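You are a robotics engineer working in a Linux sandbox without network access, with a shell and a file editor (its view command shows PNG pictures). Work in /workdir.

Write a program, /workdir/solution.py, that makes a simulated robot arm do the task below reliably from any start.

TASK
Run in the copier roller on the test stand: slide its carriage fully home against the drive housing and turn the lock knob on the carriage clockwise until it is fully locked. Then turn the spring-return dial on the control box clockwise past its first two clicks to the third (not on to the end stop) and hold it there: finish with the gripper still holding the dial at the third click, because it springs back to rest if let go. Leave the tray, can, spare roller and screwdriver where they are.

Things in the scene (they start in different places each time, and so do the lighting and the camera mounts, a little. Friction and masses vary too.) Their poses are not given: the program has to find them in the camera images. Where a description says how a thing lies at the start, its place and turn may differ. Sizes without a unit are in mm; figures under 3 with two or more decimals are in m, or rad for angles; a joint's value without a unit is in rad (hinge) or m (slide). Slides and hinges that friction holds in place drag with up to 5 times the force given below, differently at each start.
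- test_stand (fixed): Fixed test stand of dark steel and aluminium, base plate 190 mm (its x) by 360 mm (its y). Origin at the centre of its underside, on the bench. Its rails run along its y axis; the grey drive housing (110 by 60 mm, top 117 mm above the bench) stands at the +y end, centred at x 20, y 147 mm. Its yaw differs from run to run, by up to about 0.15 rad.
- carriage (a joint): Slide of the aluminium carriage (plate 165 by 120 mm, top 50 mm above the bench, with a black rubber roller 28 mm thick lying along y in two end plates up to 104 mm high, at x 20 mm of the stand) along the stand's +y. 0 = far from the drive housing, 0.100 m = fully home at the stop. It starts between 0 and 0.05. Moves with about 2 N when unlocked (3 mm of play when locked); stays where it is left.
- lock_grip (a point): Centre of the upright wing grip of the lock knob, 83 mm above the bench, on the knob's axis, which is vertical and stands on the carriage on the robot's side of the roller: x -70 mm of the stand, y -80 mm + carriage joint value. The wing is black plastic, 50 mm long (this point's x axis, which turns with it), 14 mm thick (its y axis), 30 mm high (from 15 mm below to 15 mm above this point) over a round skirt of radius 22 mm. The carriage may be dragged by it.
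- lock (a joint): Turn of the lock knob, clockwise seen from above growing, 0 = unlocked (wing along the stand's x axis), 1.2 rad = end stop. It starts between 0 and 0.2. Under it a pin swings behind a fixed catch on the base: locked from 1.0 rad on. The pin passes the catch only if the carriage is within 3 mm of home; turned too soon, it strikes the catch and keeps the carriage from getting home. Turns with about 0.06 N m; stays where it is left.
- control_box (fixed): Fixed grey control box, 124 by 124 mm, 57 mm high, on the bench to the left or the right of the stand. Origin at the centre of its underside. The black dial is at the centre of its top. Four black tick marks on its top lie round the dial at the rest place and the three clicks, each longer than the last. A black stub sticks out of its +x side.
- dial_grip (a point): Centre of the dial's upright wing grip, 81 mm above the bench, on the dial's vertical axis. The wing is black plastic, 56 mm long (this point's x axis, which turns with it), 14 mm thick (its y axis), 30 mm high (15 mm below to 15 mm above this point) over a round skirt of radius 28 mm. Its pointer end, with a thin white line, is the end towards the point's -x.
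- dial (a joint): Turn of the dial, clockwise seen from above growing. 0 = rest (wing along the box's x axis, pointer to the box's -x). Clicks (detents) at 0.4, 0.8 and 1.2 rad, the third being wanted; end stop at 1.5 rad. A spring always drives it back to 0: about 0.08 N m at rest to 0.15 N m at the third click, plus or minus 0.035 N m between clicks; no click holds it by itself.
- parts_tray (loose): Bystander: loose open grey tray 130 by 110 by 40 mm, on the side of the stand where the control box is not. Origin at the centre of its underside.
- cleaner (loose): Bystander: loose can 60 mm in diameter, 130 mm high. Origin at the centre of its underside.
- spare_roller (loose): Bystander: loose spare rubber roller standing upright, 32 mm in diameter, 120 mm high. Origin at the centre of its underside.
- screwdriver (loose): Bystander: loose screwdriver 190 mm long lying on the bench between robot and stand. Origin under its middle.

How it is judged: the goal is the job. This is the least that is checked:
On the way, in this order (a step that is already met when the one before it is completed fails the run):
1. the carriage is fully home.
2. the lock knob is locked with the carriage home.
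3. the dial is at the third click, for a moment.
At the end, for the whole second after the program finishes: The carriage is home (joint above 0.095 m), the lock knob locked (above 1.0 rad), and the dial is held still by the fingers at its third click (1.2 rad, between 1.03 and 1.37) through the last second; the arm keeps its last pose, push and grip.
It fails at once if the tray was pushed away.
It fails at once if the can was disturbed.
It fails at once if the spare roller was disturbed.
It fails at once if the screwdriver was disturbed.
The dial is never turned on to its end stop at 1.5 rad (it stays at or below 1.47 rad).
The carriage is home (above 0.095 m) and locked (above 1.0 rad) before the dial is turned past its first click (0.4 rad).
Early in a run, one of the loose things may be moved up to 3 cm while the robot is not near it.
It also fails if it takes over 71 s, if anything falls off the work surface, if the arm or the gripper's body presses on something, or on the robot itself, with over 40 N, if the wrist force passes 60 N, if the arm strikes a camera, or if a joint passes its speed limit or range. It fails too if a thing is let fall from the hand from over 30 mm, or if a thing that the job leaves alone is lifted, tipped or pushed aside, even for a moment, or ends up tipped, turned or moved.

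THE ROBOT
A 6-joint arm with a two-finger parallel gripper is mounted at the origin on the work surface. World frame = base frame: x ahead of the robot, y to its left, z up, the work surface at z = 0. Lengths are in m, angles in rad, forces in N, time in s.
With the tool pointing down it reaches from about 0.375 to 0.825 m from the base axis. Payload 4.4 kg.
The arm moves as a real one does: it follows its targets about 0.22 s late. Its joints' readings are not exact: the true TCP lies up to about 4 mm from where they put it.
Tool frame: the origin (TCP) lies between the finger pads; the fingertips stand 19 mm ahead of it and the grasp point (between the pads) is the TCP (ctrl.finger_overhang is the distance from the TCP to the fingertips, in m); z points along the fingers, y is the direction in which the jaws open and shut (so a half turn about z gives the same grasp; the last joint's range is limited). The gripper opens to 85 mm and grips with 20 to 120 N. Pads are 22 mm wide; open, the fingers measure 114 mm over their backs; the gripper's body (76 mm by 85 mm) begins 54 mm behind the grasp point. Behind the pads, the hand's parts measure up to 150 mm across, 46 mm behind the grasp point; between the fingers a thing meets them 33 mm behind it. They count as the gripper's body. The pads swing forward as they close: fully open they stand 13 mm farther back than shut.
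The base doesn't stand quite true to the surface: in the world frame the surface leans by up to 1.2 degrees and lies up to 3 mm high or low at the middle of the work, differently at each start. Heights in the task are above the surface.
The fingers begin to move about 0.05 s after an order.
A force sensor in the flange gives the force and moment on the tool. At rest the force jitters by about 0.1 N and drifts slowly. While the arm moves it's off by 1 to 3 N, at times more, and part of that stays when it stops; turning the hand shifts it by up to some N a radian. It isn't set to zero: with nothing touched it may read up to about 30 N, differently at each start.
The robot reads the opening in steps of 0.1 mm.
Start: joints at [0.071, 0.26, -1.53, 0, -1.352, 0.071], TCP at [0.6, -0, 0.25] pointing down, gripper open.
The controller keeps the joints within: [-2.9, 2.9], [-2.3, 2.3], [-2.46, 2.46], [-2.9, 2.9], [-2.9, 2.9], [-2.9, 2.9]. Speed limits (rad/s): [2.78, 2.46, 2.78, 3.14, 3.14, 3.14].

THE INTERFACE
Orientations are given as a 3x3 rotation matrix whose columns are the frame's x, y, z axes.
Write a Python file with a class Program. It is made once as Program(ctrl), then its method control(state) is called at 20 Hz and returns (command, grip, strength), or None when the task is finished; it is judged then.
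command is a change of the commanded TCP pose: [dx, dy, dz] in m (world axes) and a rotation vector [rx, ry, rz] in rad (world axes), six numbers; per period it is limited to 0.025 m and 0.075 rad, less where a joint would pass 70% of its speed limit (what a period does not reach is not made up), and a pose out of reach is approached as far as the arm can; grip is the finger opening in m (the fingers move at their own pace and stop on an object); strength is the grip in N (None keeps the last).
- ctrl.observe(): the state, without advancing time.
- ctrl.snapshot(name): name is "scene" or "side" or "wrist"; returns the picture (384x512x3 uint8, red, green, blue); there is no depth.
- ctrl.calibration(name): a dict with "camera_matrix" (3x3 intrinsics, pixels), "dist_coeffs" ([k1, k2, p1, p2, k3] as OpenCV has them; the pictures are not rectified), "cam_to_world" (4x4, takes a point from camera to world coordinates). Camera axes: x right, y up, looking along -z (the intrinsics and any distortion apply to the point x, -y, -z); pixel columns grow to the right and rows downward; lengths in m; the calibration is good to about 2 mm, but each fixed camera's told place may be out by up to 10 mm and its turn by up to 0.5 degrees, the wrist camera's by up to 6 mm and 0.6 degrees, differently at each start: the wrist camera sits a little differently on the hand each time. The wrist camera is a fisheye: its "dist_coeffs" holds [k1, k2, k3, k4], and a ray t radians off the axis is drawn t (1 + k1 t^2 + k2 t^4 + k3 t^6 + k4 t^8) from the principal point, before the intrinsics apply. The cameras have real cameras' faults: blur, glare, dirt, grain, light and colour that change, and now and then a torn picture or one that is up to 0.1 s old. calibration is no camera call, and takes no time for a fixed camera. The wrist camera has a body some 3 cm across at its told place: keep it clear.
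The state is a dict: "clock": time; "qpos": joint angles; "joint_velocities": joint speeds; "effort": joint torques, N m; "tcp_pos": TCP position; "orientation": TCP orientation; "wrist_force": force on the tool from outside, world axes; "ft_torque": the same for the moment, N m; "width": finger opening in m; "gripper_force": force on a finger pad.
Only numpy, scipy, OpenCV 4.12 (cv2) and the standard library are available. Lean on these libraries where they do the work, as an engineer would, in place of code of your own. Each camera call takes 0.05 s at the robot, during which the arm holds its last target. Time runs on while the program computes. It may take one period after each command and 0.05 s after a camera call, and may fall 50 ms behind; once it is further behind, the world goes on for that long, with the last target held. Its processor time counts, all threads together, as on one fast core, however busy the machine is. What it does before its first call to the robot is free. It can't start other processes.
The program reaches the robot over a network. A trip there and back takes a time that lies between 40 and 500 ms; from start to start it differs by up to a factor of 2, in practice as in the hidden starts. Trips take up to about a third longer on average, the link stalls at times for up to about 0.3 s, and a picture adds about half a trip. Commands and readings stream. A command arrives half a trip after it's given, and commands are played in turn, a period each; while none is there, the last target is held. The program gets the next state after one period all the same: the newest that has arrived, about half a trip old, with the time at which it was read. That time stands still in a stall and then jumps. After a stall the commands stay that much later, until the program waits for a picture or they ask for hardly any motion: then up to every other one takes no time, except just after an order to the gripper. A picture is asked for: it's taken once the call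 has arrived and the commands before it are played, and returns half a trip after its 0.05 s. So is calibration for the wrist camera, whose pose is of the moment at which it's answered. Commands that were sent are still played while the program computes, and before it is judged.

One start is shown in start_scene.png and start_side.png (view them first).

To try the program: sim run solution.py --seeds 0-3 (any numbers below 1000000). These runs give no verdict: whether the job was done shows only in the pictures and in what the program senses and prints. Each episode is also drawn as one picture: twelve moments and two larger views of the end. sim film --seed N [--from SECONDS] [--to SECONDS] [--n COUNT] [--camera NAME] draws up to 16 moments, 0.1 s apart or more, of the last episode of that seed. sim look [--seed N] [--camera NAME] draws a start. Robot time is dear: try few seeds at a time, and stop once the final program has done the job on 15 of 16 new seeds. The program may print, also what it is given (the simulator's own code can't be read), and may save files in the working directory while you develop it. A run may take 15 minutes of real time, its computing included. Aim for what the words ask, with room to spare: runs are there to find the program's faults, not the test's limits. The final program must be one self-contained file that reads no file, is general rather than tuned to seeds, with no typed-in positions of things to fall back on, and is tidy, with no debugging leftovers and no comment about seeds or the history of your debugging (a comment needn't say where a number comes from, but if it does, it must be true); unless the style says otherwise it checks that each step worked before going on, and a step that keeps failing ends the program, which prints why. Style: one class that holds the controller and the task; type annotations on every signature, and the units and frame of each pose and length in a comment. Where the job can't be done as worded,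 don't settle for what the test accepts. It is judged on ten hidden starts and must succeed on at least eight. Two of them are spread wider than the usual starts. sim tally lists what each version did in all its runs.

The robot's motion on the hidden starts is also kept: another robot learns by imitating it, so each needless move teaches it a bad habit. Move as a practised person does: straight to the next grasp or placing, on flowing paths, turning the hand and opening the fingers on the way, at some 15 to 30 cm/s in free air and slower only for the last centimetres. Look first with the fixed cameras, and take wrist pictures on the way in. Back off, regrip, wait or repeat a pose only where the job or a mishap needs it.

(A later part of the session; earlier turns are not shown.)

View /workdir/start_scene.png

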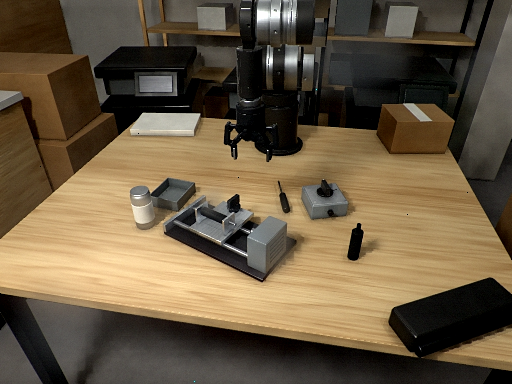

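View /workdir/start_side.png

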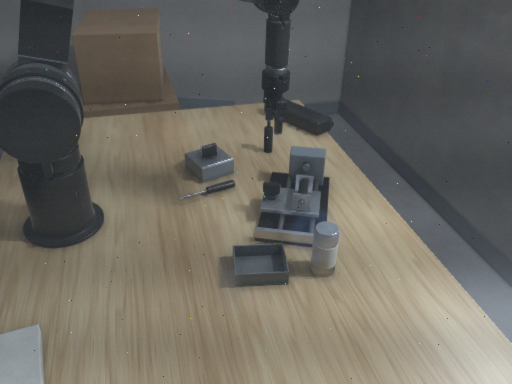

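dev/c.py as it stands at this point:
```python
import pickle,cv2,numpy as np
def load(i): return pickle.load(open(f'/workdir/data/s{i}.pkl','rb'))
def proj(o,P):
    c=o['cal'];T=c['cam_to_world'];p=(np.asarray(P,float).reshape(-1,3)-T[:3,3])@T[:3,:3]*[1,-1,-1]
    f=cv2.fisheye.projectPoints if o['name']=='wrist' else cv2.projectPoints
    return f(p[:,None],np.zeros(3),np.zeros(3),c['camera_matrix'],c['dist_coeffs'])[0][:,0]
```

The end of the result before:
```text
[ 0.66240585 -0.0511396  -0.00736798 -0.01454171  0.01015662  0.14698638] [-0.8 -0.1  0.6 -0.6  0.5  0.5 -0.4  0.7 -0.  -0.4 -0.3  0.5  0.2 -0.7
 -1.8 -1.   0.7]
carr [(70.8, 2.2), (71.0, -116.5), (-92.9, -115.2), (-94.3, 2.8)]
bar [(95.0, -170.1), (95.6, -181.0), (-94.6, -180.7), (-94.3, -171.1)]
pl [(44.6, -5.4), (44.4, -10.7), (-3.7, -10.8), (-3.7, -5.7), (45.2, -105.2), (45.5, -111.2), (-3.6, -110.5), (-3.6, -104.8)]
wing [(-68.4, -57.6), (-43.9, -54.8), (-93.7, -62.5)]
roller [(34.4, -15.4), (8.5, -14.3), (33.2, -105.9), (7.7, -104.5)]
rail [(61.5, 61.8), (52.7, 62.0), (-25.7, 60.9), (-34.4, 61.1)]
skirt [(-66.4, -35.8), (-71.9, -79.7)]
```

```bash
cd /workdir; cat > dev/vision.py <<'E'
"""Run in the copier roller: carriage home, knob locked, dial held at its third click.

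Lengths are in m, angles in rad, forces in N and times in s. Poses are 4x4 matrices from the
named frame to the world (robot base) frame, unless a comment says otherwise.

The stand and the control box are found by fitting the edges of a block model to the pictures.
The finger pads are part of that model, which ties the wrist camera to the true place of the jaws.
"""
from types import SimpleNamespace
from typing import Any, Callable, Generator, Optional

import cv2
import numpy as np
from scipy import ndimage
from scipy.interpolate import BPoly
from scipy.optimize import approx_fprime
from scipy.spatial.transform import Rotation

Array = np.ndarray
View = SimpleNamespace  # a picture with its calibration, see make_view

# ---------------------------------------------------------------------------------- scene model

# Blocks, as (x0, x1, y0, y1, z0, z1) in mm in the frame of their body. All frames but the hand's
# have their origin on the bench; those of the carriage and the lock are under the knob's axis.
BLOCKS = {
    "stand": [(-95, 95, -180, 180, 0, 12),      # base plate
              (-95, 95, -180, -170, 12, 40),    # end bar
              (-35, 75, 117, 177, 12, 117)],    # drive housing
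    "carriage": [(-25, 140, -60, 60, 40, 50),   # plate
                 (65, 115, -53, -47, 50, 104),  # the roller's end plates
                 (65, 115, 47, 53, 50, 104)],
    "lock": [(-25, 25, -7, 7, 68, 98)],         # wing
    "box": [(-62, 62, -62, 62, 0, 57),          # case
            (-28, 28, -7, 7, 66, 96)],          # the dial's wing, at rest
    "hand": [(-11, 11, 42.7, 50, -31.5, 6),     # pads, fully open, in the tool frame
             (-11, 11, -50, -42.7, -31.5, 6)],
}
# Blocks that hide things, but whose own edges are not fitted (same form).
SCREENS = {
    "carriage": [(77, 103, -46, 46, 73, 99)],   # roller
    "lock": [(-18, 18, -18, 18, 52, 66)],       # skirt
    "box": [(-22, 22, -22, 22, 57, 64)],        # skirt
    "hand": [(-20, 20, 36, 78, -90, -33),       # finger links
             (-20, 20, -78, -36, -90, -33),
             (-8, 8, 50, 58, -40, 0),           # finger backs
             (-8, 8, -58, -50, -40, 0),
             (-38, 30, -60, 60, -100, -60)],    # body
}
# The rim of each knob's skirt: radius and height above the bench, mm.
SKIRTS = {"lock": (22, 68), "box": (28, 66)}

# Layout of the scene estimate, a vector.
STAND, BOX = slice(0, 4), slice(4, 8)  # x, y, z (world) and yaw
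SLIDE, LOCK = 8, 9                     # joint values
LEAN = slice(10, 12)                   # the bench's turn about world x and y
MOUNT = {"scene": slice(12, 18),       # a camera's error: shift and turn, in its own axes
         "side": slice(18, 24),
         "wrist": slice(24, 30)}
# Standard deviations of the estimate before the first fit, in the same layout.
FIRST_SIGMA = np.r_[[0.02, 0.02, 0.003, 0.1], [0.02, 0.02, 0.004, 0.1], 0.02, 0.07, 0.01, 0.01,
                    np.repeat([0.005, 0.005, 0.005, 0.005, 0.003, 0.005], 3)]

CELL = 0.005                                       # cell of the search grid, m
GRID_LOW, GRID_SHAPE = (0.0, -0.85), (230, 340)    # its corner (world x, y) and its cells
MARGIN = 44                                        # cells from a body's origin to its far corner
PROFILE_STEP = 0.5                                 # spacing of samples across an edge, px
EDGE_SIGMA = 1.2                                   # error allowed for one edge point, px


def pose(position: Array, rotvec: Array) -> Array:
    """The pose with this position (m) and rotation vector."""
    result = np.eye(4)
    result[:3, :3] = cv2.Rodrigues(np.asarray(rotvec, float))[0]
    result[:3, 3] = position
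    return result


def transform(frame: Array, points: Array) -> Array:
    """Points (m) given in a frame, in that frame's parent."""
    return points @ frame[:3, :3].T + frame[:3, 3]


def body_poses(scene: Array) -> dict[str, Array]:
    """The world pose of each body on the bench."""
    lean = pose(np.zeros(3), np.r_[scene[LEAN], 0])
    poses = {}
    for name, part in (("stand", scene[STAND]), ("box", scene[BOX])):
        poses[name] = lean @ pose(np.zeros(3), [0, 0, part[3]])
        poses[name][:3, 3] = part[:3]
    poses["carriage"] = poses["stand"] @ pose([-0.070, scene[SLIDE] - 0.080, 0], np.zeros(3))
    poses["lock"] = poses["carriage"] @ pose(np.zeros(3), [0, 0, -scene[LOCK]])
    return poses


def edge_samples(body: str) -> tuple[Array, Array]:
    """Points on a body's edges (m, body frame) and the edges' directions there."""
    spacing = {"stand": 16, "carriage": 12, "hand": 3}.get(body, 7)  # mm
    points, tangents = [], []
    for block in BLOCKS[body]:
        bounds = np.reshape(block, (3, 2))
        for axis, (low, high) in enumerate(bounds):
            count = round((high - low) / spacing)
            ticks = list(bounds)
            ticks[axis] = np.linspace(low, high, 2 * count + 1)[1::2]
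            points.append(np.stack(np.meshgrid(*ticks), -1).reshape(-1, 3))
            tangents.append(np.tile(np.eye(3)[axis], (4 * count, 1)))
    if body in SKIRTS:
        radius, height = SKIRTS[body]
        angle = np.linspace(0, 2 * np.pi, 28, endpoint=False)
        points.append(np.c_[radius * np.cos(angle), radius * np.sin(angle), height + 0 * angle])
        tangents.append(np.c_[-np.sin(angle), np.cos(angle), 0 * angle])
    return np.vstack(points) / 1000, np.vstack(tangents)


EDGES = {body: edge_samples(body) for body in BLOCKS}

# -------------------------------------------------------------------------------------- cameras


def make_view(name: str, picture: Array, calibration: dict, camera: Array, hand: Array) -> View:
    """Bundle a picture with the told world poses of its camera and of the hand."""
    image = np.log(picture.astype(np.float32) + 0.25 * float(picture.mean()) + 1)
    return View(name=name, image=cv2.GaussianBlur(image, (0, 0), 0.6), camera=camera, hand=hand,
                matrix=calibration["camera_matrix"], distortion=calibration["dist_coeffs"])


def camera_pose(view: View, scene: Array) -> Array:
    """The corrected world pose of a view's camera, with OpenCV's axes (y down, z ahead)."""
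    error = scene[MOUNT[view.name]]
    return view.camera @ pose(error[:3], error[3:]) * [1, -1, -1, 1]


def project(view: View, points: Array) -> Array:
    """The pixels of points given in the camera's frame (m, OpenCV's axes)."""
    lens = cv2.fisheye if view.name == "wrist" else cv2
    zero = np.zeros(3)
    return lens.projectPoints(points[:, None], zero, zero, view.matrix, view.distortion)[0][:, 0]


def in_sight(points: Array, eye: Array, poses: dict[str, Array]) -> Array:
    """Which world points no block hides from the world point eye."""
    seen = np.ones(len(points), bool)
    for body, frame in poses.items():
        inverse = np.linalg.inv(frame)
        start = transform(inverse, points)
        ray = transform(inverse, eye) - start + 1e-12
        for block in BLOCKS[body] + SCREENS.get(body, []):
            low, high = (np.reshape(block, (3, 2)) + [0.1, -0.1]).T / 1000
            first, second = (low - start) / ray, (high - start) / ray
            enter = np.minimum(first, second).max(1).clip(0, None)
            seen &= enter > np.maximum(first, second).min(1).clip(None, 1)
    return seen

# -------------------------------------------------------------------------------- coarse search


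def plan_image(view: View, height: float) -> Array:
    """The picture redrawn on the search grid, for things at this world height (m)."""
    stride = 10
    cells = np.mgrid[:GRID_SHAPE[0]:stride, :GRID_SHAPE[1]:stride] + (stride - 1) / 2
    ground = cells.reshape(2, -1).T * CELL + GRID_LOW
    to_camera = np.linalg.inv(view.camera * [1, -1, -1, 1])
    pixels = project(view, transform(to_camera, np.c_[ground, np.full(len(ground), height)]))
    pixels = pixels.reshape(*cells.shape[1:], 2).astype(np.float32)
    return cv2.remap(view.image, cv2.resize(pixels, GRID_SHAPE[::-1]), None, cv2.INTER_LINEAR,
                     borderMode=cv2.BORDER_REPLICATE)


def edge_field(views: list[View], height: float) -> Array:
    """Edges at a world height (m) in all views: strength times cos and sin of twice their angle."""
    field = np.zeros((2, *GRID_SHAPE), np.float32)
    for view in views:
        dx, dy = np.gradient(plan_image(view, height), axis=(0, 1))
        xx, yy, xy = (dx * dx).mean(2), (dy * dy).mean(2), (dx * dy).mean(2)
        field += np.stack([yy - xx, -2 * xy]) / (xx + yy + 0.08 ** 2)
    return ndimage.gaussian_filter(field, (0, 1, 1)) / len(views)


def outline_votes(body: str, yaw: float, fields: dict[int, Array]) -> Array:
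    """How well the body's level edges match with its origin on each cell; fields by height (mm)."""
    points, tangents = EDGES[body]
    cells = np.rint(transform(pose(np.zeros(3), [0, 0, yaw]), points)[:, :2] / CELL).astype(int)
    angles = 2 * (np.arctan2(tangents[:, 1], tangents[:, 0]) + yaw)
    heights = np.rint(points[:, 2] * 1000)
    chosen = np.flatnonzero(np.isin(heights, list(fields)) & (tangents[:, 2] == 0))[::2]
    rows, columns = np.subtract(GRID_SHAPE, 2 * MARGIN)
    votes = np.zeros((rows, columns), np.float32)
    for index in chosen:
        row, column = cells[index] + MARGIN
        window = fields[heights[index]][:, row:row + rows, column:column + columns]
        votes += cv2.addWeighted(window[0], np.cos(angles[index]),
                                 window[1], np.sin(angles[index]), 0)
    return votes / len(chosen)


def coarse_scene(views: list[View]) -> Array:
    """A first scene estimate, from a search of the whole bench within reach."""
    scene = np.zeros(len(FIRST_SIGMA))
    inner = np.s_[MARGIN:-MARGIN, MARGIN:-MARGIN]
    places = np.moveaxis(np.indices(GRID_SHAPE), 0, -1)[inner] * CELL + GRID_LOW  # world x, y

    fields = {mm: edge_field(views, mm / 1000) for mm in (12, 40, 117)}
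    yaws = np.arange(-0.96, 0.97, 0.06)
    votes = np.array([outline_votes("stand", yaw, fields) for yaw in yaws])
    turn, row, column = np.unravel_index(votes.argmax(), votes.shape)
    scene[STAND] = *places[row, column], 0, yaws[turn]

    votes = outline_votes("carriage", yaws[turn], {50: edge_field(views, 0.050)})
    slides = np.linspace(-0.005, 0.065, 29)
    track = transform(body_poses(scene)["carriage"], np.outer(slides, [0, 1, 0]))
    cells = (track[:, :2] - places[0, 0]) / CELL
    scene[SLIDE] = slides[ndimage.map_coordinates(votes, cells.T, order=1).argmax()]
    scene[LOCK] = 0.1

    # The box has nearly the tray's outline: the dial, darker than the top round it, tells it apart.
    ring = cv2.circle(np.zeros((21, 21), np.float32), (10, 10), 9, 1.0, 1)
    darkness = np.mean([np.clip(cv2.filter2D(plan_image(view, 0.057), -1, ring / ring.sum())
                                - cv2.blur(plan_image(view, 0.072), (6, 6)), -0.5, 0.5).mean(2)
                        for view in views], 0)[inner]
    fields = {mm: edge_field(views, mm / 1000) for mm in (57, 66, 96)}
    yaws = np.linspace(-np.pi / 2, np.pi / 2, 28, endpoint=False)
    votes = np.array([outline_votes("box", yaw, fields) for yaw in yaws]) + 0.5 * darkness
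    on_stand = (places - scene[STAND][:2]) @ body_poses(scene)["stand"][:2, :2]
    votes[:, (np.abs(on_stand) < [0.14, 0.225]).all(2)] = -1
    turn, row, column = np.unravel_index(votes.argmax(), votes.shape)
    scene[BOX] = *places[row, column], 0, yaws[turn]
    DBG.update(locals())
    return scene
DBG={}

# ------------------------------------------------------------------------------------- edge fit


def match_edges(view: View, scene: Array, body: str, reach: int) -> Optional[SimpleNamespace]:
    """Pair a body's visible edge points with edges in the picture, up to reach px away.

    The outline is first shifted as a whole to its best place, then each point takes the edge
    nearby. Returns None if too little of the body is in sight.
    """
    poses = body_poses(scene) | {"hand": view.hand}
    camera = camera_pose(view, scene)
    points, tangents = EDGES[body]
    to_camera = np.linalg.inv(camera) @ poses[body]
    local = transform(to_camera, points)
    pixels = project(view, local)
    keep = in_sight(transform(poses[body], points), camera[:3, 3], poses) & (local[:, 2] > 0.02)
    keep &= ((pixels > 8) & (pixels < np.subtract(view.image.shape[1::-1], 8))).all(1)
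    if keep.sum() < 10:
        return None
    points, tangents, local, pixels = points[keep], tangents[keep], local[keep], pixels[keep]
    slope = np.stack([project(view, local + 1e-5 * e) - pixels for e in np.eye(3)], 2) / 1e-5
    along = np.einsum("nij,nj->ni", slope, tangents @ to_camera[:3, :3].T)
    along /= np.linalg.norm(along, axis=1, keepdims=True)
    across = along[:, ::-1] * [1, -1]

    offsets = np.arange(-1.5 * reach - 4, 1.5 * reach + 4.1, PROFILE_STEP)
    lines = pixels[:, None] + offsets[:, None] * across[:, None]
    profiles = np.mean([cv2.remap(view.image, (lines + side * along[:, None]).astype(np.float32),
                                  None, cv2.INTER_CUBIC, borderMode=cv2.BORDER_REPLICATE)
                        for side in (-1, 0, 1)], 0)
    contrast = np.linalg.norm(np.gradient(profiles, PROFILE_STEP, axis=1), axis=2)
    strength = contrast / (contrast + 0.2)

    rows = np.arange(len(points))
    shifts = np.mgrid[-reach:reach + 1, -reach:reach + 1].reshape(2, -1).T @ across.T
    columns = np.rint((shifts - offsets[0]) / PROFILE_STEP).astype(int)
    expected = shifts[strength[rows, columns].sum(1).argmax()]
    before, middle, after = contrast[:, :-2], contrast[:, 1:-1], contrast[:, 2:]
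    merit = strength[:, 1:-1] * ((middle > before) & (middle >= after))
    merit *= np.exp(-0.5 * ((offsets[1:-1] - expected[:, None]) / 1.5) ** 2)
    best = rows, merit.argmax(1)
    bend = np.minimum(before[best] - 2 * middle[best] + after[best], -1e-6)
    fraction = np.clip(0.5 * (before[best] - after[best]) / bend, -1, 1)
    return SimpleNamespace(view=view, body=body, points=points, weight=merit[best],
                           slope=np.einsum("ni,nij->nj", across, slope),  # px per m, camera axes
                           offset=offsets[1:-1][best[1]] + PROFILE_STEP * fraction)  # px


def edge_positions(scene: Array, matches: list[SimpleNamespace]) -> Array:
    """Where the matched points fall across their edges (px, up to a constant each)."""
    poses = body_poses(scene)
    views = {match.view.name: match.view for match in matches}
    inverse = {name: np.linalg.inv(camera_pose(view, scene)) for name, view in views.items()}
    return np.concatenate([
        (transform(inverse[match.view.name] @ poses.get(match.body, match.view.hand), match.points)
         * match.slope).sum(1) for match in matches])


def fit_scene(prior: Array, covariance: Array, subjects: list[tuple[View, str]],
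              reach: int) -> tuple[Array, Array, dict[str, float]]:
    """Update the scene estimate from the given bodies in the given views (one a camera).

    Returns the estimate, its covariance and the share of each body's edge points that fit.
    """
    scene, information = prior.copy(), np.linalg.inv(covariance)
    for search in (reach, reach // 2, 1, 0):
        matches = [match for view, body in subjects
                   if (match := match_edges(view, scene, body, search))]
        if not matches:
            return prior, covariance, {}
        jacobian = approx_fprime(scene, edge_positions, 1e-6, matches)
        offset = np.concatenate([match.offset for match in matches])
        weight = np.concatenate([match.weight for match in matches])
        miss = offset
        for scale in (search + 1, search / 2 + 1, search / 4 + 1, 0.7, 0.7):  # Cauchy loss, px
            weighted = jacobian.T * weight / (1 + (miss / scale) ** 2) / EDGE_SIGMA ** 2
            hessian = weighted @ jacobian + information
            step = np.linalg.solve(hessian, weighted @ offset + information @ (prior - scene))
            miss = offset - jacobian @ step
        scene += step
    bodies = np.concatenate([[match.body] * len(match.offset) for match in matches])
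    fits = (np.abs(miss) < 1) & (weight > 0.25)
    DBG.update(matches=matches)
    return scene, np.linalg.inv(hessian), {body: fits[bodies == body].mean()
                                           for body in set(bodies.tolist())}
E
cat > dev/t.py <<'E'
from c import *
import vision as V, time,sys
cv2.setNumThreads(1)
np.set_printoptions(precision=3,suppress=True,linewidth=200)
def hand(st):
    H=np.eye(4);H[:3,:3]=st['orientation'];H[:3,3]=st['tcp_pos'];return H
def views(d): return [V.make_view(o['name'],o['im'],o['cal'],o['cal']['cam_to_world'],hand(o['st'])) for o in d[:3]]
def subj(vs): return [(v,b) for v in vs for b in V.BLOCKS if b!='hand' or v.name=='wrist']
def draw(im,v,x,S=2,crop=(0,384,0,512)):
    a=cv2.resize((255*(im/255.)**.7).astype(np.uint8),None,fx=S,fy=S,interpolation=cv2.INTER_CUBIC)
    P=V.body_poses(x)|{'hand':v.hand}
    for b in V.BLOCKS:
        m=V.match_edges(v,x,b,0)
        if not m: continue
        for u,o,w in zip(V.project(v,V.transform(np.linalg.inv(V.camera_pose(v,x))@P[b],m.points)),m.offset,m.weight):
            cv2.circle(a,tuple(((u+.5)*S).astype(int)),1,(0,255,0) if abs(o)<1 and w>.25 else (255,0,0),-1)
    return a[crop[0]*S:crop[1]*S,crop[2]*S:crop[3]*S]
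if __name__=='__main__':
  T=[];M=[]
  for i in range(12):
    d=load(i);t=time.time();vs=views(d);x0=V.coarse_scene(vs);t1=time.time()
    vo=V.DBG['votes'].max(0);far=np.linalg.norm(V.DBG['places']-x0[4:6],axis=2)>.06
    x,C,q=V.fit_scene(x0,np.diag(V.FIRST_SIGMA**2),subj(vs),10);t2=time.time()
    print(i,'%.2f %.2f'%(t1-t,t2-t1),'box %.2f/%.2f'%(vo.max(),vo[far].max()),x[:12],{k:round(float(q[k]),2) for k in sorted(q)});print('    ',((x-x0)[[0,1,3,4,5,7,8]]*1e3).round(),(x[12:]*1e3).round(1));M.append(x[12:])
    T.append(np.hstack([draw(o['im'],v,x,2,c) for o,v,c in zip(d,vs,[(100,320,120,420),(100,320,160,360),(60,280,60,440)])]))
  print(np.mean(M,0)*1e3,np.std(M,0)*1e3)
  for k,n in enumerate('abc'): cv2.imwrite(f'pics/{n}.png',np.vstack(T[4*k:4*k+4])[...,::-1])
E
OMP_NUM_THREADS=1 python3 dev/t.py
```

View /workdir/pics/a.png

```text
0 0.22 0.11 box 0.49/0.29 [ 0.618  0.083  0.001  0.354  0.553 -0.291 -0.004  0.082  0.018  0.187  0.013  0.   ] {'box': 0.71, 'carriage': 0.81, 'hand': 0.69, 'lock': 0.92, 'stand': 0.91}
     [ 13.   8.  -6.   8.   9. -30.  -2.] [ 1.6 -5.4  2.8 -5.5 -0.8  0.8  2.6  1.1  3.   1.1  1.1  5.3 -2.   2.4 -1.5 -2.2 -0.1 -9. ]
1 0.23 0.11 box 0.43/0.33 [ 0.512  0.147 -0.002  0.388  0.567 -0.33  -0.005  0.089  0.035  0.155  0.006  0.011] {'box': 0.67, 'carriage': 0.85, 'hand': 0.79, 'lock': 0.72, 'stand': 0.87}
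     [-18.  22. -32.  -3.  -5. -24. -20.] [ 3.1  3.5  6.   2.7 -0.5  0.6 -0.6  2.3  5.3  3.4  3.9  4.5  3.4  2.3 -0.9 -0.  -1.5 -7. ]
2 0.21 0.10 box 0.50/0.33 [ 0.685  0.025 -0.002 -0.138  0.482 -0.288 -0.007 -0.023  0.045  0.074  0.009 -0.002] {'box': 0.76, 'carriage': 0.85, 'hand': 0.77, 'lock': 0.86, 'stand': 0.9}
     [ -0.   5. -18.   2.   2. -23.  -3.] [-1.   0.3  9.6  2.4  3.  -3.3 -1.9 -2.1  4.  -4.   2.4  0.8 -1.2  3.5  1.5  0.2  1.5  1.3]
3 0.21 0.10 box 0.45/0.29 [ 0.622  0.076 -0.003  0.059  0.545 -0.302 -0.005  0.645  0.042  0.087  0.002 -0.014] {'box': 0.79, 'carriage': 0.92, 'hand': 0.8, 'lock': 0.88, 'stand': 0.92}
     [ -3.   1.  -1.   0.  13. -28.  -0.] [ 0.7  1.3  3.5  2.8 -2.5 -0.8  0.6  1.  10.9  4.9  5.4  2.5 -0.6 -0.6 -2.1 -2.  -3.  -6.9]
4 0.20 0.10 box 0.43/0.28 [ 0.662 -0.051 -0.003  0.143  0.46  -0.272 -0.001 -0.016  0.023  0.07   0.001  0.007] {'box': 0.78, 'carriage': 0.88, 'hand': 0.89, 'lock': 0.83, 'stand': 0.87}
     [ 12.   9. -37.   5.   3. -16.  -4.] [ 2.9 -5.4  3.3 -5.7 -0.7  3.2  1.4  0.7  2.7  0.4 -2.3  1.3 -0.5 -2.   2.8 -0.3  0.6 -4.1]
5 0.20 0.11 box 0.41/0.31 [ 0.705 -0.038 -0.005 -0.299  0.45   0.306 -0.001  0.964  0.042  0.05   0.012 -0.002] {'box': 0.73, 'carriage': 0.84, 'hand': 0.74, 'lock': 0.78, 'stand': 0.88}
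     [  5.  17.   1. -10.  -4.  66. -10.] [ 3.6 -0.6  4.9 -2.  -5.  -1.4  2.7 -0.5  0.4 -3.5 -0.   2.4 -1.7 -4.5  0.5 -2.5  1.2 -3. ]
6 0.21 0.10 box 0.44/0.32 [ 0.604  0.003 -0.001  0.356  0.479  0.427 -0.     1.486  0.026  0.044  0.003  0.005] {'box': 0.67, 'carriage': 0.86, 'hand': 0.58, 'lock': 0.81, 'stand': 0.92}
     [ -6.   3.  -4. -11.   2.  27.   1.] [ 2.6  1.   0.4  1.1 -3.3 -5.4  1.8 -5.4  9.1 -0.7  7.8  2.7 -2.3 -1.9 -4.6  2.3  0.  -8.9]
7 0.22 0.11 box 0.49/0.29 [ 0.5    0.109 -0.001 -0.185  0.569 -0.392 -0.007  0.115  0.025  0.102  0.008 -0.003] {'box': 0.66, 'carriage': 0.86, 'hand': 0.92, 'lock': 0.85, 'stand': 0.92}
     [ 5. -1. -5.  4. -7.  3. -0.] [-0.9 -3.1  4.5 -2.   4.2  1.2  3.2 -0.6  3.7 -1.6 -2.1  1.   1.2 -0.  -1.6 -0.6 -1.4 -6.4]
8 0.21 0.11 box 0.38/0.34 [ 0.515 -0.004 -0.003 -0.305  0.495  0.311 -0.006  0.091  0.008  0.07  -0.003  0.004] {'box': 0.79, 'carriage': 0.88, 'hand': 0.77, 'lock': 0.85, 'stand': 0.92}
     [  0.  21.  -5.  -5.   6. -21.   8.] [ 1.4  3.8  4.3  4.  -2.9  2.7 -1.9  4.8 -0.5  3.3  1.9  1.1  1.8  1.1 -0.8  0.1  2.6  0.9]
9 0.21 0.10 box 0.44/0.29 [ 0.708 -0.085 -0.005 -0.362  0.421  0.454 -0.004  0.266  0.045  0.098 -0.005  0.008] {'box': 0.75, 'carriage': 0.82, 'hand': 0.7, 'lock': 0.73, 'stand': 0.86}
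     [  8.  10.  -2.  -4.   4. -71. -15.] [-0.4 -0.3 12.1 -0.3  0.8  0.8  3.9 -1.4  8.1  0.4 -4.   4.2 -2.  -0.5 -1.6 -2.9  4.6 -3.3]
10 0.21 0.11 box 0.47/0.33 [ 0.582 -0.044 -0.003 -0.035  0.433 -0.384 -0.004  1.39   0.014  0.09   0.005  0.007] {'box': 0.58, 'carriage': 0.9, 'hand': 0.8, 'lock': 0.78, 'stand': 0.91}
     [  2.   1.  25.  -7. -14.  44.  -3.] [-1.4  0.3  4.4  1.   3.1 -0.6  4.5 -4.1  4.4 -4.8 -0.4  4.9  3.4  2.1  3.  -0.9 -0.5 -8.5]
11 0.21 0.10 box 0.37/0.34 [ 0.488  0.096 -0.004  0.001  0.495 -0.343 -0.014  0.222  0.03   0.07  -0.008 -0.008] {'box': 0.35, 'carriage': 0.85, 'hand': 0.79, 'lock': 0.83, 'stand': 0.89}
     [ -2.   6.   1. -10.  -8.  -3.  -0.] [ 1.3 -1.1 -3.8  0.1 -7.5 -4.2  1.6 -3.1  5.5 -1.9  2.5  0.3 -4.   1.6  6.2 -1.9 -5.6 -0.3]
[ 1.135 -0.469  4.337 -0.126 -1.001 -0.525  1.49  -0.595  4.719 -0.247  1.337  2.563 -0.355  0.283  0.072 -0.903 -0.128 -4.6  ] [1.657 2.846 3.827 3.032 3.342 2.552 2.017 2.715 3.226 2.97  3.234 1.678 2.253 2.213 2.774 1.41  2.517 3.587]
```

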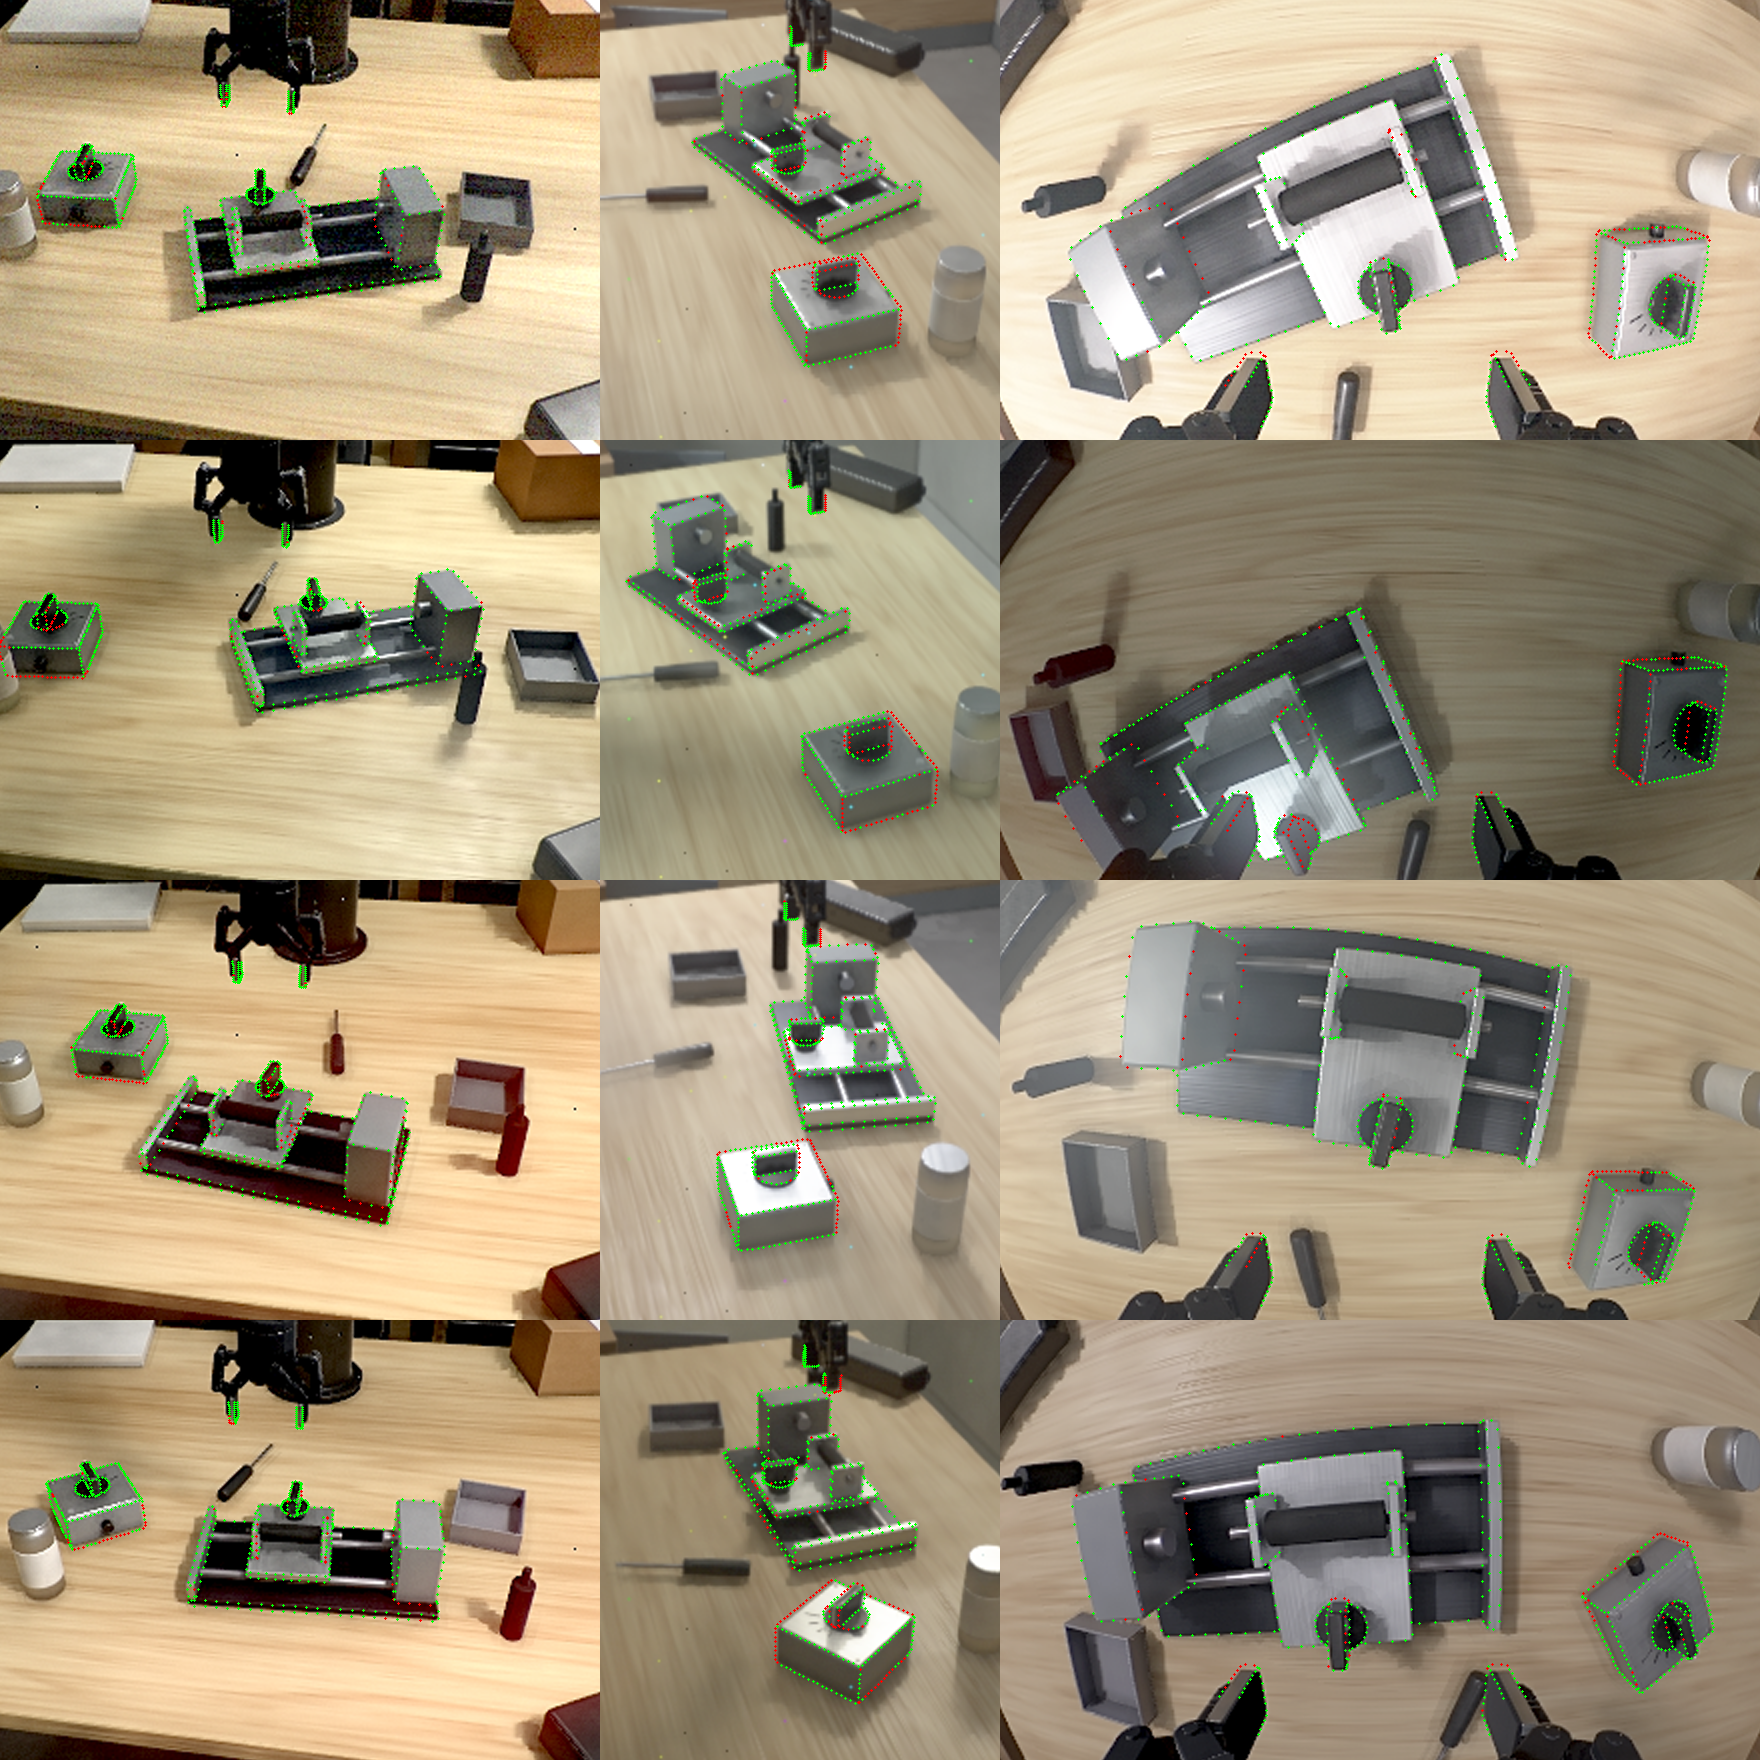

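```bash
cd /workdir; python3 - <<'E'
s=open('dev/vision.py').read()
s=s.replace('''    "box": [(-62, 62, -62, 62, 0, 57),          # case
            (-28, 28, -7, 7, 66, 96)],          # the dial's wing, at rest
''','''    "box": [(-60, 60, -60, 60, 0, 57)],         # case
    "dial": [(-28, 28, -7, 7, 66, 96)],         # wing, at rest
''').replace('"box": [(-22, 22, -22, 22, 57, 64)], ','"dial": [(-22, 22, -22, 22, 57, 64)],').replace('"box": (28, 66)','"dial": (28, 66)')
s=s.replace('''-scene[LOCK]])
''','''-scene[LOCK]])
    poses["dial"] = poses["box"]
''')
s=s.replace('-31.5, 6)','-33, 4)')
a=s.index('def plan_image');b=s.index('def outline_votes')
t=s[a:b].replace('view: View, height','view: View, scene: Array, height').replace('list[View], height','list[View], scene: Array, height').replace('view.camera * [1, -1, -1, 1]','camera_pose(view, scene)').replace('plan_image(view, height)','plan_image(view, scene, height)')
s=s[:a]+t+s[b:]
a=s.index('def coarse_scene');b=s.index('DBG={}')
s=s[:a]+'''def stand_guess(views: list[View]) -> Array:
    """A first scene estimate with the stand and its carriage, from a search of the bench."""
    scene = np.zeros(len(FIRST_SIGMA))
    fields = {mm: edge_field(views, scene, mm / 1000) for mm in (12, 40, 117)}
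    yaws = np.arange(-1.2, 1.21, 0.06)
    votes = np.array([outline_votes("stand", yaw, fields) for yaw in yaws])
    turn, row, column = np.unravel_index(votes.argmax(), votes.shape)
    scene[STAND] = *PLACES[row, column], 0, yaws[turn]

    fields = {mm: edge_field(views, scene, mm / 1000) for mm in (50, 104)}
    votes = outline_votes("carriage", yaws[turn], fields)
    slides = np.linspace(-0.005, 0.065, 29)
    track = transform(body_poses(scene)["carriage"], np.outer(slides, [0, 1, 0]))
    cells = (track[:, :2] - PLACES[0, 0]) / CELL
    scene[SLIDE] = slides[ndimage.map_coordinates(votes, cells.T, order=1).argmax()]
    scene[LOCK] = 0.1  # the middle of its range at the start
    return scene


def box_guesses(views: list[View], scene: Array) -> list[Array]:
    """The few likeliest places of the control box (world x, y, z, and yaw up to quarter turns)."""
    # The tray has nearly the same outline, but no dial that is darker than what is round it.
    ring = cv2.circle(np.zeros((21, 21), np.float32), (10, 10), 9, 1.0, 1)
    darkness = np.mean([np.clip(cv2.filter2D(plan_image(view, scene, 0.057), -1, ring / ring.sum())
                                - cv2.blur(plan_image(view, scene, 0.072), (6, 6)), -0.5, 0.5)
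                        for view in views], (0, 3))[INNER]
    fields = {57: edge_field(views, scene, 0.057)}
    yaws = np.linspace(-np.pi / 4, np.pi / 4, 16, endpoint=False)
    votes = np.array([outline_votes("box", yaw, fields) for yaw in yaws]) + 0.5 * darkness
    stand = body_poses(scene)["stand"]
    on_stand = (PLACES - stand[:2, 3]) @ stand[:2, :2]
    votes[:, (np.abs(on_stand) < [0.14, 0.225]).all(2)] = -1
    guesses = []
    for _ in range(3):
        turn, row, column = np.unravel_index(votes.argmax(), votes.shape)
        DBG.setdefault('v',[]).append(votes.max())
        guesses.append(np.r_[transform(stand, np.r_[on_stand[row, column], 0]), yaws[turn]])
        votes[:, np.linalg.norm(PLACES - PLACES[row, column], axis=2) < 0.06] = -1
    return guesses
'''+s[b:]
s=s.replace('''PROFILE_STEP =''','''INNER = np.s_[MARGIN:-MARGIN, MARGIN:-MARGIN]      # the cells searched, and their world x, y:
PLACES = np.moveaxis(np.indices(GRID_SHAPE), 0, -1)[INNER] * CELL + GRID_LOW
PROFILE_STEP =''',1)
s+='''

def fit_box(scene: Array, covariance: Array, views: list[View], guesses: list[Array],
            reach: int) -> tuple[Array, Array, dict[str, float]]:
    """As fit_scene, for the best of several guesses at the box (world x, y, z and yaw)."""
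    subjects = [(view, body) for view in views for body in ("box", "dial")]
    fits = []
    for guess in guesses:
        prior = scene.copy()
        prior[BOX] = guess
        fits.append(fit_scene(prior, covariance, subjects, reach))
    DBG.setdefault('f',[]).extend(fits)
    return max(fits, key=lambda fit: sum(fit[2].values()))
'''
s=s.replace('fits = (np.abs(miss) < 1) & (weight > 0.25)','fits = (np.abs(miss) < 1) * weight')
open('dev/vision.py','w').write(s)
s=open('dev/t.py').read()
s=s[:s.index("if __name__")]+'''def full(vs):
    V.DBG.clear()
    x0=V.stand_guess(vs)
    x,C,q=V.fit_scene(x0,np.diag(V.FIRST_SIGMA**2),[s for s in subj(vs) if s[1] not in('box','dial')],10)
    b=V.fit_box(x,C,vs,V.box_guesses(vs,x),4)[0][V.BOX]
    x,C,q2=V.fit_box(x,C,vs,[b,b+[0,0,0,np.pi/2]],2)
    return x,C,q|q2
if __name__=='__main__':
  T=[];M=[]
  for i in range(12):
    d=load(i);t=time.time();vs=views(d);x,C,q=full(vs)
    print(i,'%.2f'%(time.time()-t),x[:12],{k:round(float(q[k]),2) for k in sorted(q)});print('    ',np.array(V.DBG['v']),[(round(float(f[2].get('box',0)),2),round(float(f[2].get('dial',0)),2)) for f in V.DBG['f']]);M.append(x[12:])
    T.append(np.hstack([draw(o['im'],v,x,2,c) for o,v,c in zip(d,vs,[(100,320,120,420),(100,320,160,360),(60,280,60,440)])]))
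  print(np.mean(M,0)*1e3,np.std(M,0)*1e3)
  for k,n in enumerate('abc'): cv2.imwrite(f'pics/{n}.png',np.vstack(T[4*k:4*k+4])[...,::-1])
'''
open('dev/t.py','w').write(s)
E
cat > dev/geo.py <<'E'
from t import *
VS=[views(load(i)) for i in range(12)];X=[full(v)[0] for v in VS]
par=[(b,k,j) for b in V.BLOCKS for k in range(len(V.BLOCKS[b])) for j in range(6)]+[(b,-1,j) for b in V.SKIRTS for j in range(2)]
for b in V.BLOCKS: V.BLOCKS[b]=[np.array(k,float) for k in V.BLOCKS[b]]
for b in V.SKIRTS: V.SKIRTS[b]=np.array(V.SKIRTS[b],float)
tot=np.zeros(len(par));n=len(par)
for it in range(8):
    H=np.eye(n)/1.5**2;g=-tot/1.5**2
    for i,vs in enumerate(VS):
        p=X[i].copy();p[10:]=0;p[[2,6]]=0
        x=X[i]=V.fit_scene(p,np.diag(V.FIRST_SIGMA**2),subj(vs),8)[0]
        ms=[m for v,b in subj(vs) if (m:=V.match_edges(v,x,b,0))]
        J=V.approx_fprime(x,V.edge_positions,1e-6,ms);G=[]
        for m in ms:
            R=(np.linalg.inv(V.camera_pose(m.view,x))@V.body_poses(x).get(m.body,m.view.hand))[:3,:3];s=m.slope@R/1e3;P=m.points*1e3
            A=np.zeros((len(P),n))
            for c,(b,k,j) in enumerate(par):
                if b!=m.body: continue
                if k<0:
                    r=np.hypot(P[:,0],P[:,1]);on=abs(r-V.SKIRTS[b][0])<1e-6
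                    A[:,c]=on*(s[:,2] if j else (s[:,:2]*P[:,:2]).sum(1)/r)
                else:
                    B=V.BLOCKS[b][k];on=((P>B[::2]-1e-6)&(P<B[1::2]+1e-6)).all(1)&(abs(P[:,j//2]-B[j])<1e-6);A[:,c]=on*s[:,j//2]
            G.append(A)
        G=np.vstack(G);o=np.concatenate([m.offset for m in ms]);w=np.concatenate([m.weight for m in ms])/(1+o**2)
        I=np.diag(V.FIRST_SIGMA**-2);Hx=np.linalg.inv(J.T*w@J+I);B=G.T*w@J
        H+=G.T*w@G-B@Hx@B.T;g+=G.T*w@o-B@Hx@(J.T*w@o+I@(p-x))
    d=np.linalg.solve(H,g);tot+=d
    for (b,k,j),e in zip(par,d): (V.SKIRTS[b] if k<0 else V.BLOCKS[b][k])[j]+=e
    V.EDGES.update({b:V.edge_samples(b) for b in V.BLOCKS})
for b in V.BLOCKS: print(b,np.round(V.BLOCKS[b],1))
print(V.SKIRTS);print(np.mean(X,0)[[2,6,*range(10,30)]]*1e3)
E
export OMP_NUM_THREADS=1; python3 dev/t.py; python3 dev/geo.py
```

```text
0 0.54 [ 0.618  0.083  0.002  0.355  0.551 -0.292 -0.004  0.085  0.018  0.191  0.012  0.002] {'box': 0.48, 'carriage': 0.55, 'dial': 0.53, 'hand': 0.55, 'lock': 0.64, 'stand': 0.6}
     [0.548 0.491 0.302] [(0.48, 0.52), (0.36, 0.23), (0.22, 0.17), (0.48, 0.53), (0.47, 0.34)]
1 0.53 [ 0.512  0.148 -0.001  0.387  0.566 -0.33  -0.004  0.09   0.035  0.154  0.006  0.011] {'box': 0.52, 'carriage': 0.57, 'dial': 0.48, 'hand': 0.65, 'lock': 0.51, 'stand': 0.58}
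     [0.612 0.377 0.35 ] [(0.52, 0.49), (0.39, 0.24), (0.21, 0.25), (0.52, 0.48), (0.51, 0.27)]
2 0.54 [ 0.685  0.024 -0.002 -0.14   0.481 -0.289 -0.007 -0.023  0.045  0.074  0.009 -0.002] {'box': 0.54, 'carriage': 0.59, 'dial': 0.55, 'hand': 0.55, 'lock': 0.59, 'stand': 0.61}
     [0.525 0.379 0.314] [(0.54, 0.55), (0.29, 0.15), (0.16, 0.19), (0.54, 0.55), (0.54, 0.32)]
3 0.53 [ 0.622  0.077 -0.002  0.061  0.546 -0.301 -0.005  0.64   0.042  0.086  0.001 -0.014] {'box': 0.54, 'carriage': 0.62, 'dial': 0.6, 'hand': 0.64, 'lock': 0.65, 'stand': 0.61}
     [0.574 0.296 0.292] [(0.54, 0.6), (0.19, 0.17), (0.15, 0.09), (0.54, 0.6), (0.53, 0.34)]
4 0.53 [ 0.661 -0.049 -0.003  0.141  0.46  -0.269 -0.001 -0.037  0.023  0.067  0.001  0.007] {'box': 0.51, 'carriage': 0.58, 'dial': 0.58, 'hand': 0.53, 'lock': 0.54, 'stand': 0.58}
     [0.537 0.343 0.291] [(0.51, 0.58), (0.23, 0.11), (0.12, 0.28), (0.51, 0.58), (0.51, 0.3)]
5 0.52 [ 0.705 -0.039 -0.004 -0.3    0.453  0.304  0.002  2.527  0.043  0.051  0.013 -0.002] {'box': 0.62, 'carriage': 0.6, 'dial': 0.53, 'hand': 0.63, 'lock': 0.54, 'stand': 0.62}
     [0.488 0.443 0.415] [(0.56, 0.38), (0.2, 0.22), (0.22, 0.11), (0.59, 0.4), (0.62, 0.53)]
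6 0.52 [ 0.605  0.002  0.     0.359  0.482  0.425  0.003 -0.077  0.026  0.048  0.004  0.008] {'box': 0.53, 'carriage': 0.56, 'dial': 0.52, 'hand': 0.42, 'lock': 0.53, 'stand': 0.58}
     [0.541 0.366 0.292] [(0.53, 0.52), (0.24, 0.24), (0.13, 0.2), (0.53, 0.52), (0.51, 0.24)]
7 0.50 [ 0.5    0.11   0.001 -0.186  0.569 -0.391 -0.006  0.113  0.025  0.096  0.009 -0.005] {'box': 0.44, 'carriage': 0.57, 'dial': 0.49, 'hand': 0.66, 'lock': 0.58, 'stand': 0.63}
     [0.551 0.357 0.34 ] [(0.44, 0.49), (0.46, 0.13), (0.21, 0.09), (0.44, 0.49), (0.46, 0.23)]
8 0.52 [ 0.414 -0.051  0.001  1.228  0.652 -0.167  0.009  1.252 -0.039  0.069 -0.005 -0.001] {'box': 0.21, 'carriage': 0.36, 'dial': 0.22, 'hand': 0.51, 'lock': 0.21, 'stand': 0.3}
     [0.304 0.303 0.302] [(0.18, 0.13), (0.12, 0.19), (0.24, 0.19), (0.24, 0.19), (0.21, 0.22)]
9 0.52 [ 0.709 -0.085 -0.004 -0.362  0.423  0.453 -0.004  0.268  0.045  0.099 -0.005  0.008] {'box': 0.5, 'carriage': 0.57, 'dial': 0.53, 'hand': 0.56, 'lock': 0.49, 'stand': 0.59}
     [0.596 0.384 0.335] [(0.5, 0.53), (0.19, 0.09), (0.14, 0.18), (0.5, 0.53), (0.49, 0.3)]
10 0.51 [ 0.582 -0.044 -0.002 -0.033  0.433 -0.383 -0.003 -0.198  0.014  0.096  0.005  0.009] {'box': 0.5, 'carriage': 0.61, 'dial': 0.49, 'hand': 0.61, 'lock': 0.5, 'stand': 0.6}
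     [0.548 0.365 0.348] [(0.5, 0.48), (0.39, 0.2), (0.26, 0.08), (0.5, 0.49), (0.5, 0.27)]
11 0.51 [ 0.487  0.097 -0.005  0.001  0.555  0.386 -0.008 -0.436  0.029  0.059 -0.006 -0.004] {'box': 0.44, 'carriage': 0.6, 'dial': 0.57, 'hand': 0.6, 'lock': 0.59, 'stand': 0.61}
     [0.409 0.375 0.342] [(0.33, 0.21), (0.44, 0.57), (0.18, 0.16), (0.44, 0.57), (0.43, 0.34)]
[ 0.538 -0.195  4.435 -0.162  0.871  0.331  2.018 -0.861  3.443 -0.989  0.156  2.143 -0.141 -0.233  0.596 -0.598  1.724 -4.367] [4.353 2.777 2.957 3.005 5.198 1.886 1.933 2.452 2.598 3.395 4.297 1.685 2.162 2.231 2.037 1.532 1.607 2.707]
stand [[ -94.9   94.7 -179.4  179.5    1.3   10.7]
 [ -95.    94.5 -180.2 -168.4   11.8   39.3]
 [ -34.3   73.9  117.2  175.4   14.1  116. ]]
carriage [[-23.9 139.9 -59.5  59.5  38.5  49.2]
 [ 64.9 114.8 -53.4 -46.8  50.7 103.7]
 [ 64.6 114.5  46.7  53.4  50.  103.5]]
lock [[-23.5  23.9  -6.5   6.2  69.7  97. ]]
box [[-59.3  60.  -59.7  60.2   2.3  56.7]]
dial [[-26.4  27.2  -5.6   6.1  67.1  95.6]]
hand [[-11.   10.5  42.6  49.3 -33.    3.8]
 [-11.1  11.7 -48.1 -42.7 -33.    5.1]]
{'lock': array([21.482, 67.106]), 'dial': array([27.795, 63.509])}
[-0.898  0.208  4.491  4.438  1.318  0.689  0.566  0.509 -0.353  0.909  1.59   0.234  0.4   -0.287  0.505  1.751 -0.123 -0.648  0.195 -0.158  0.794 -4.606]
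```

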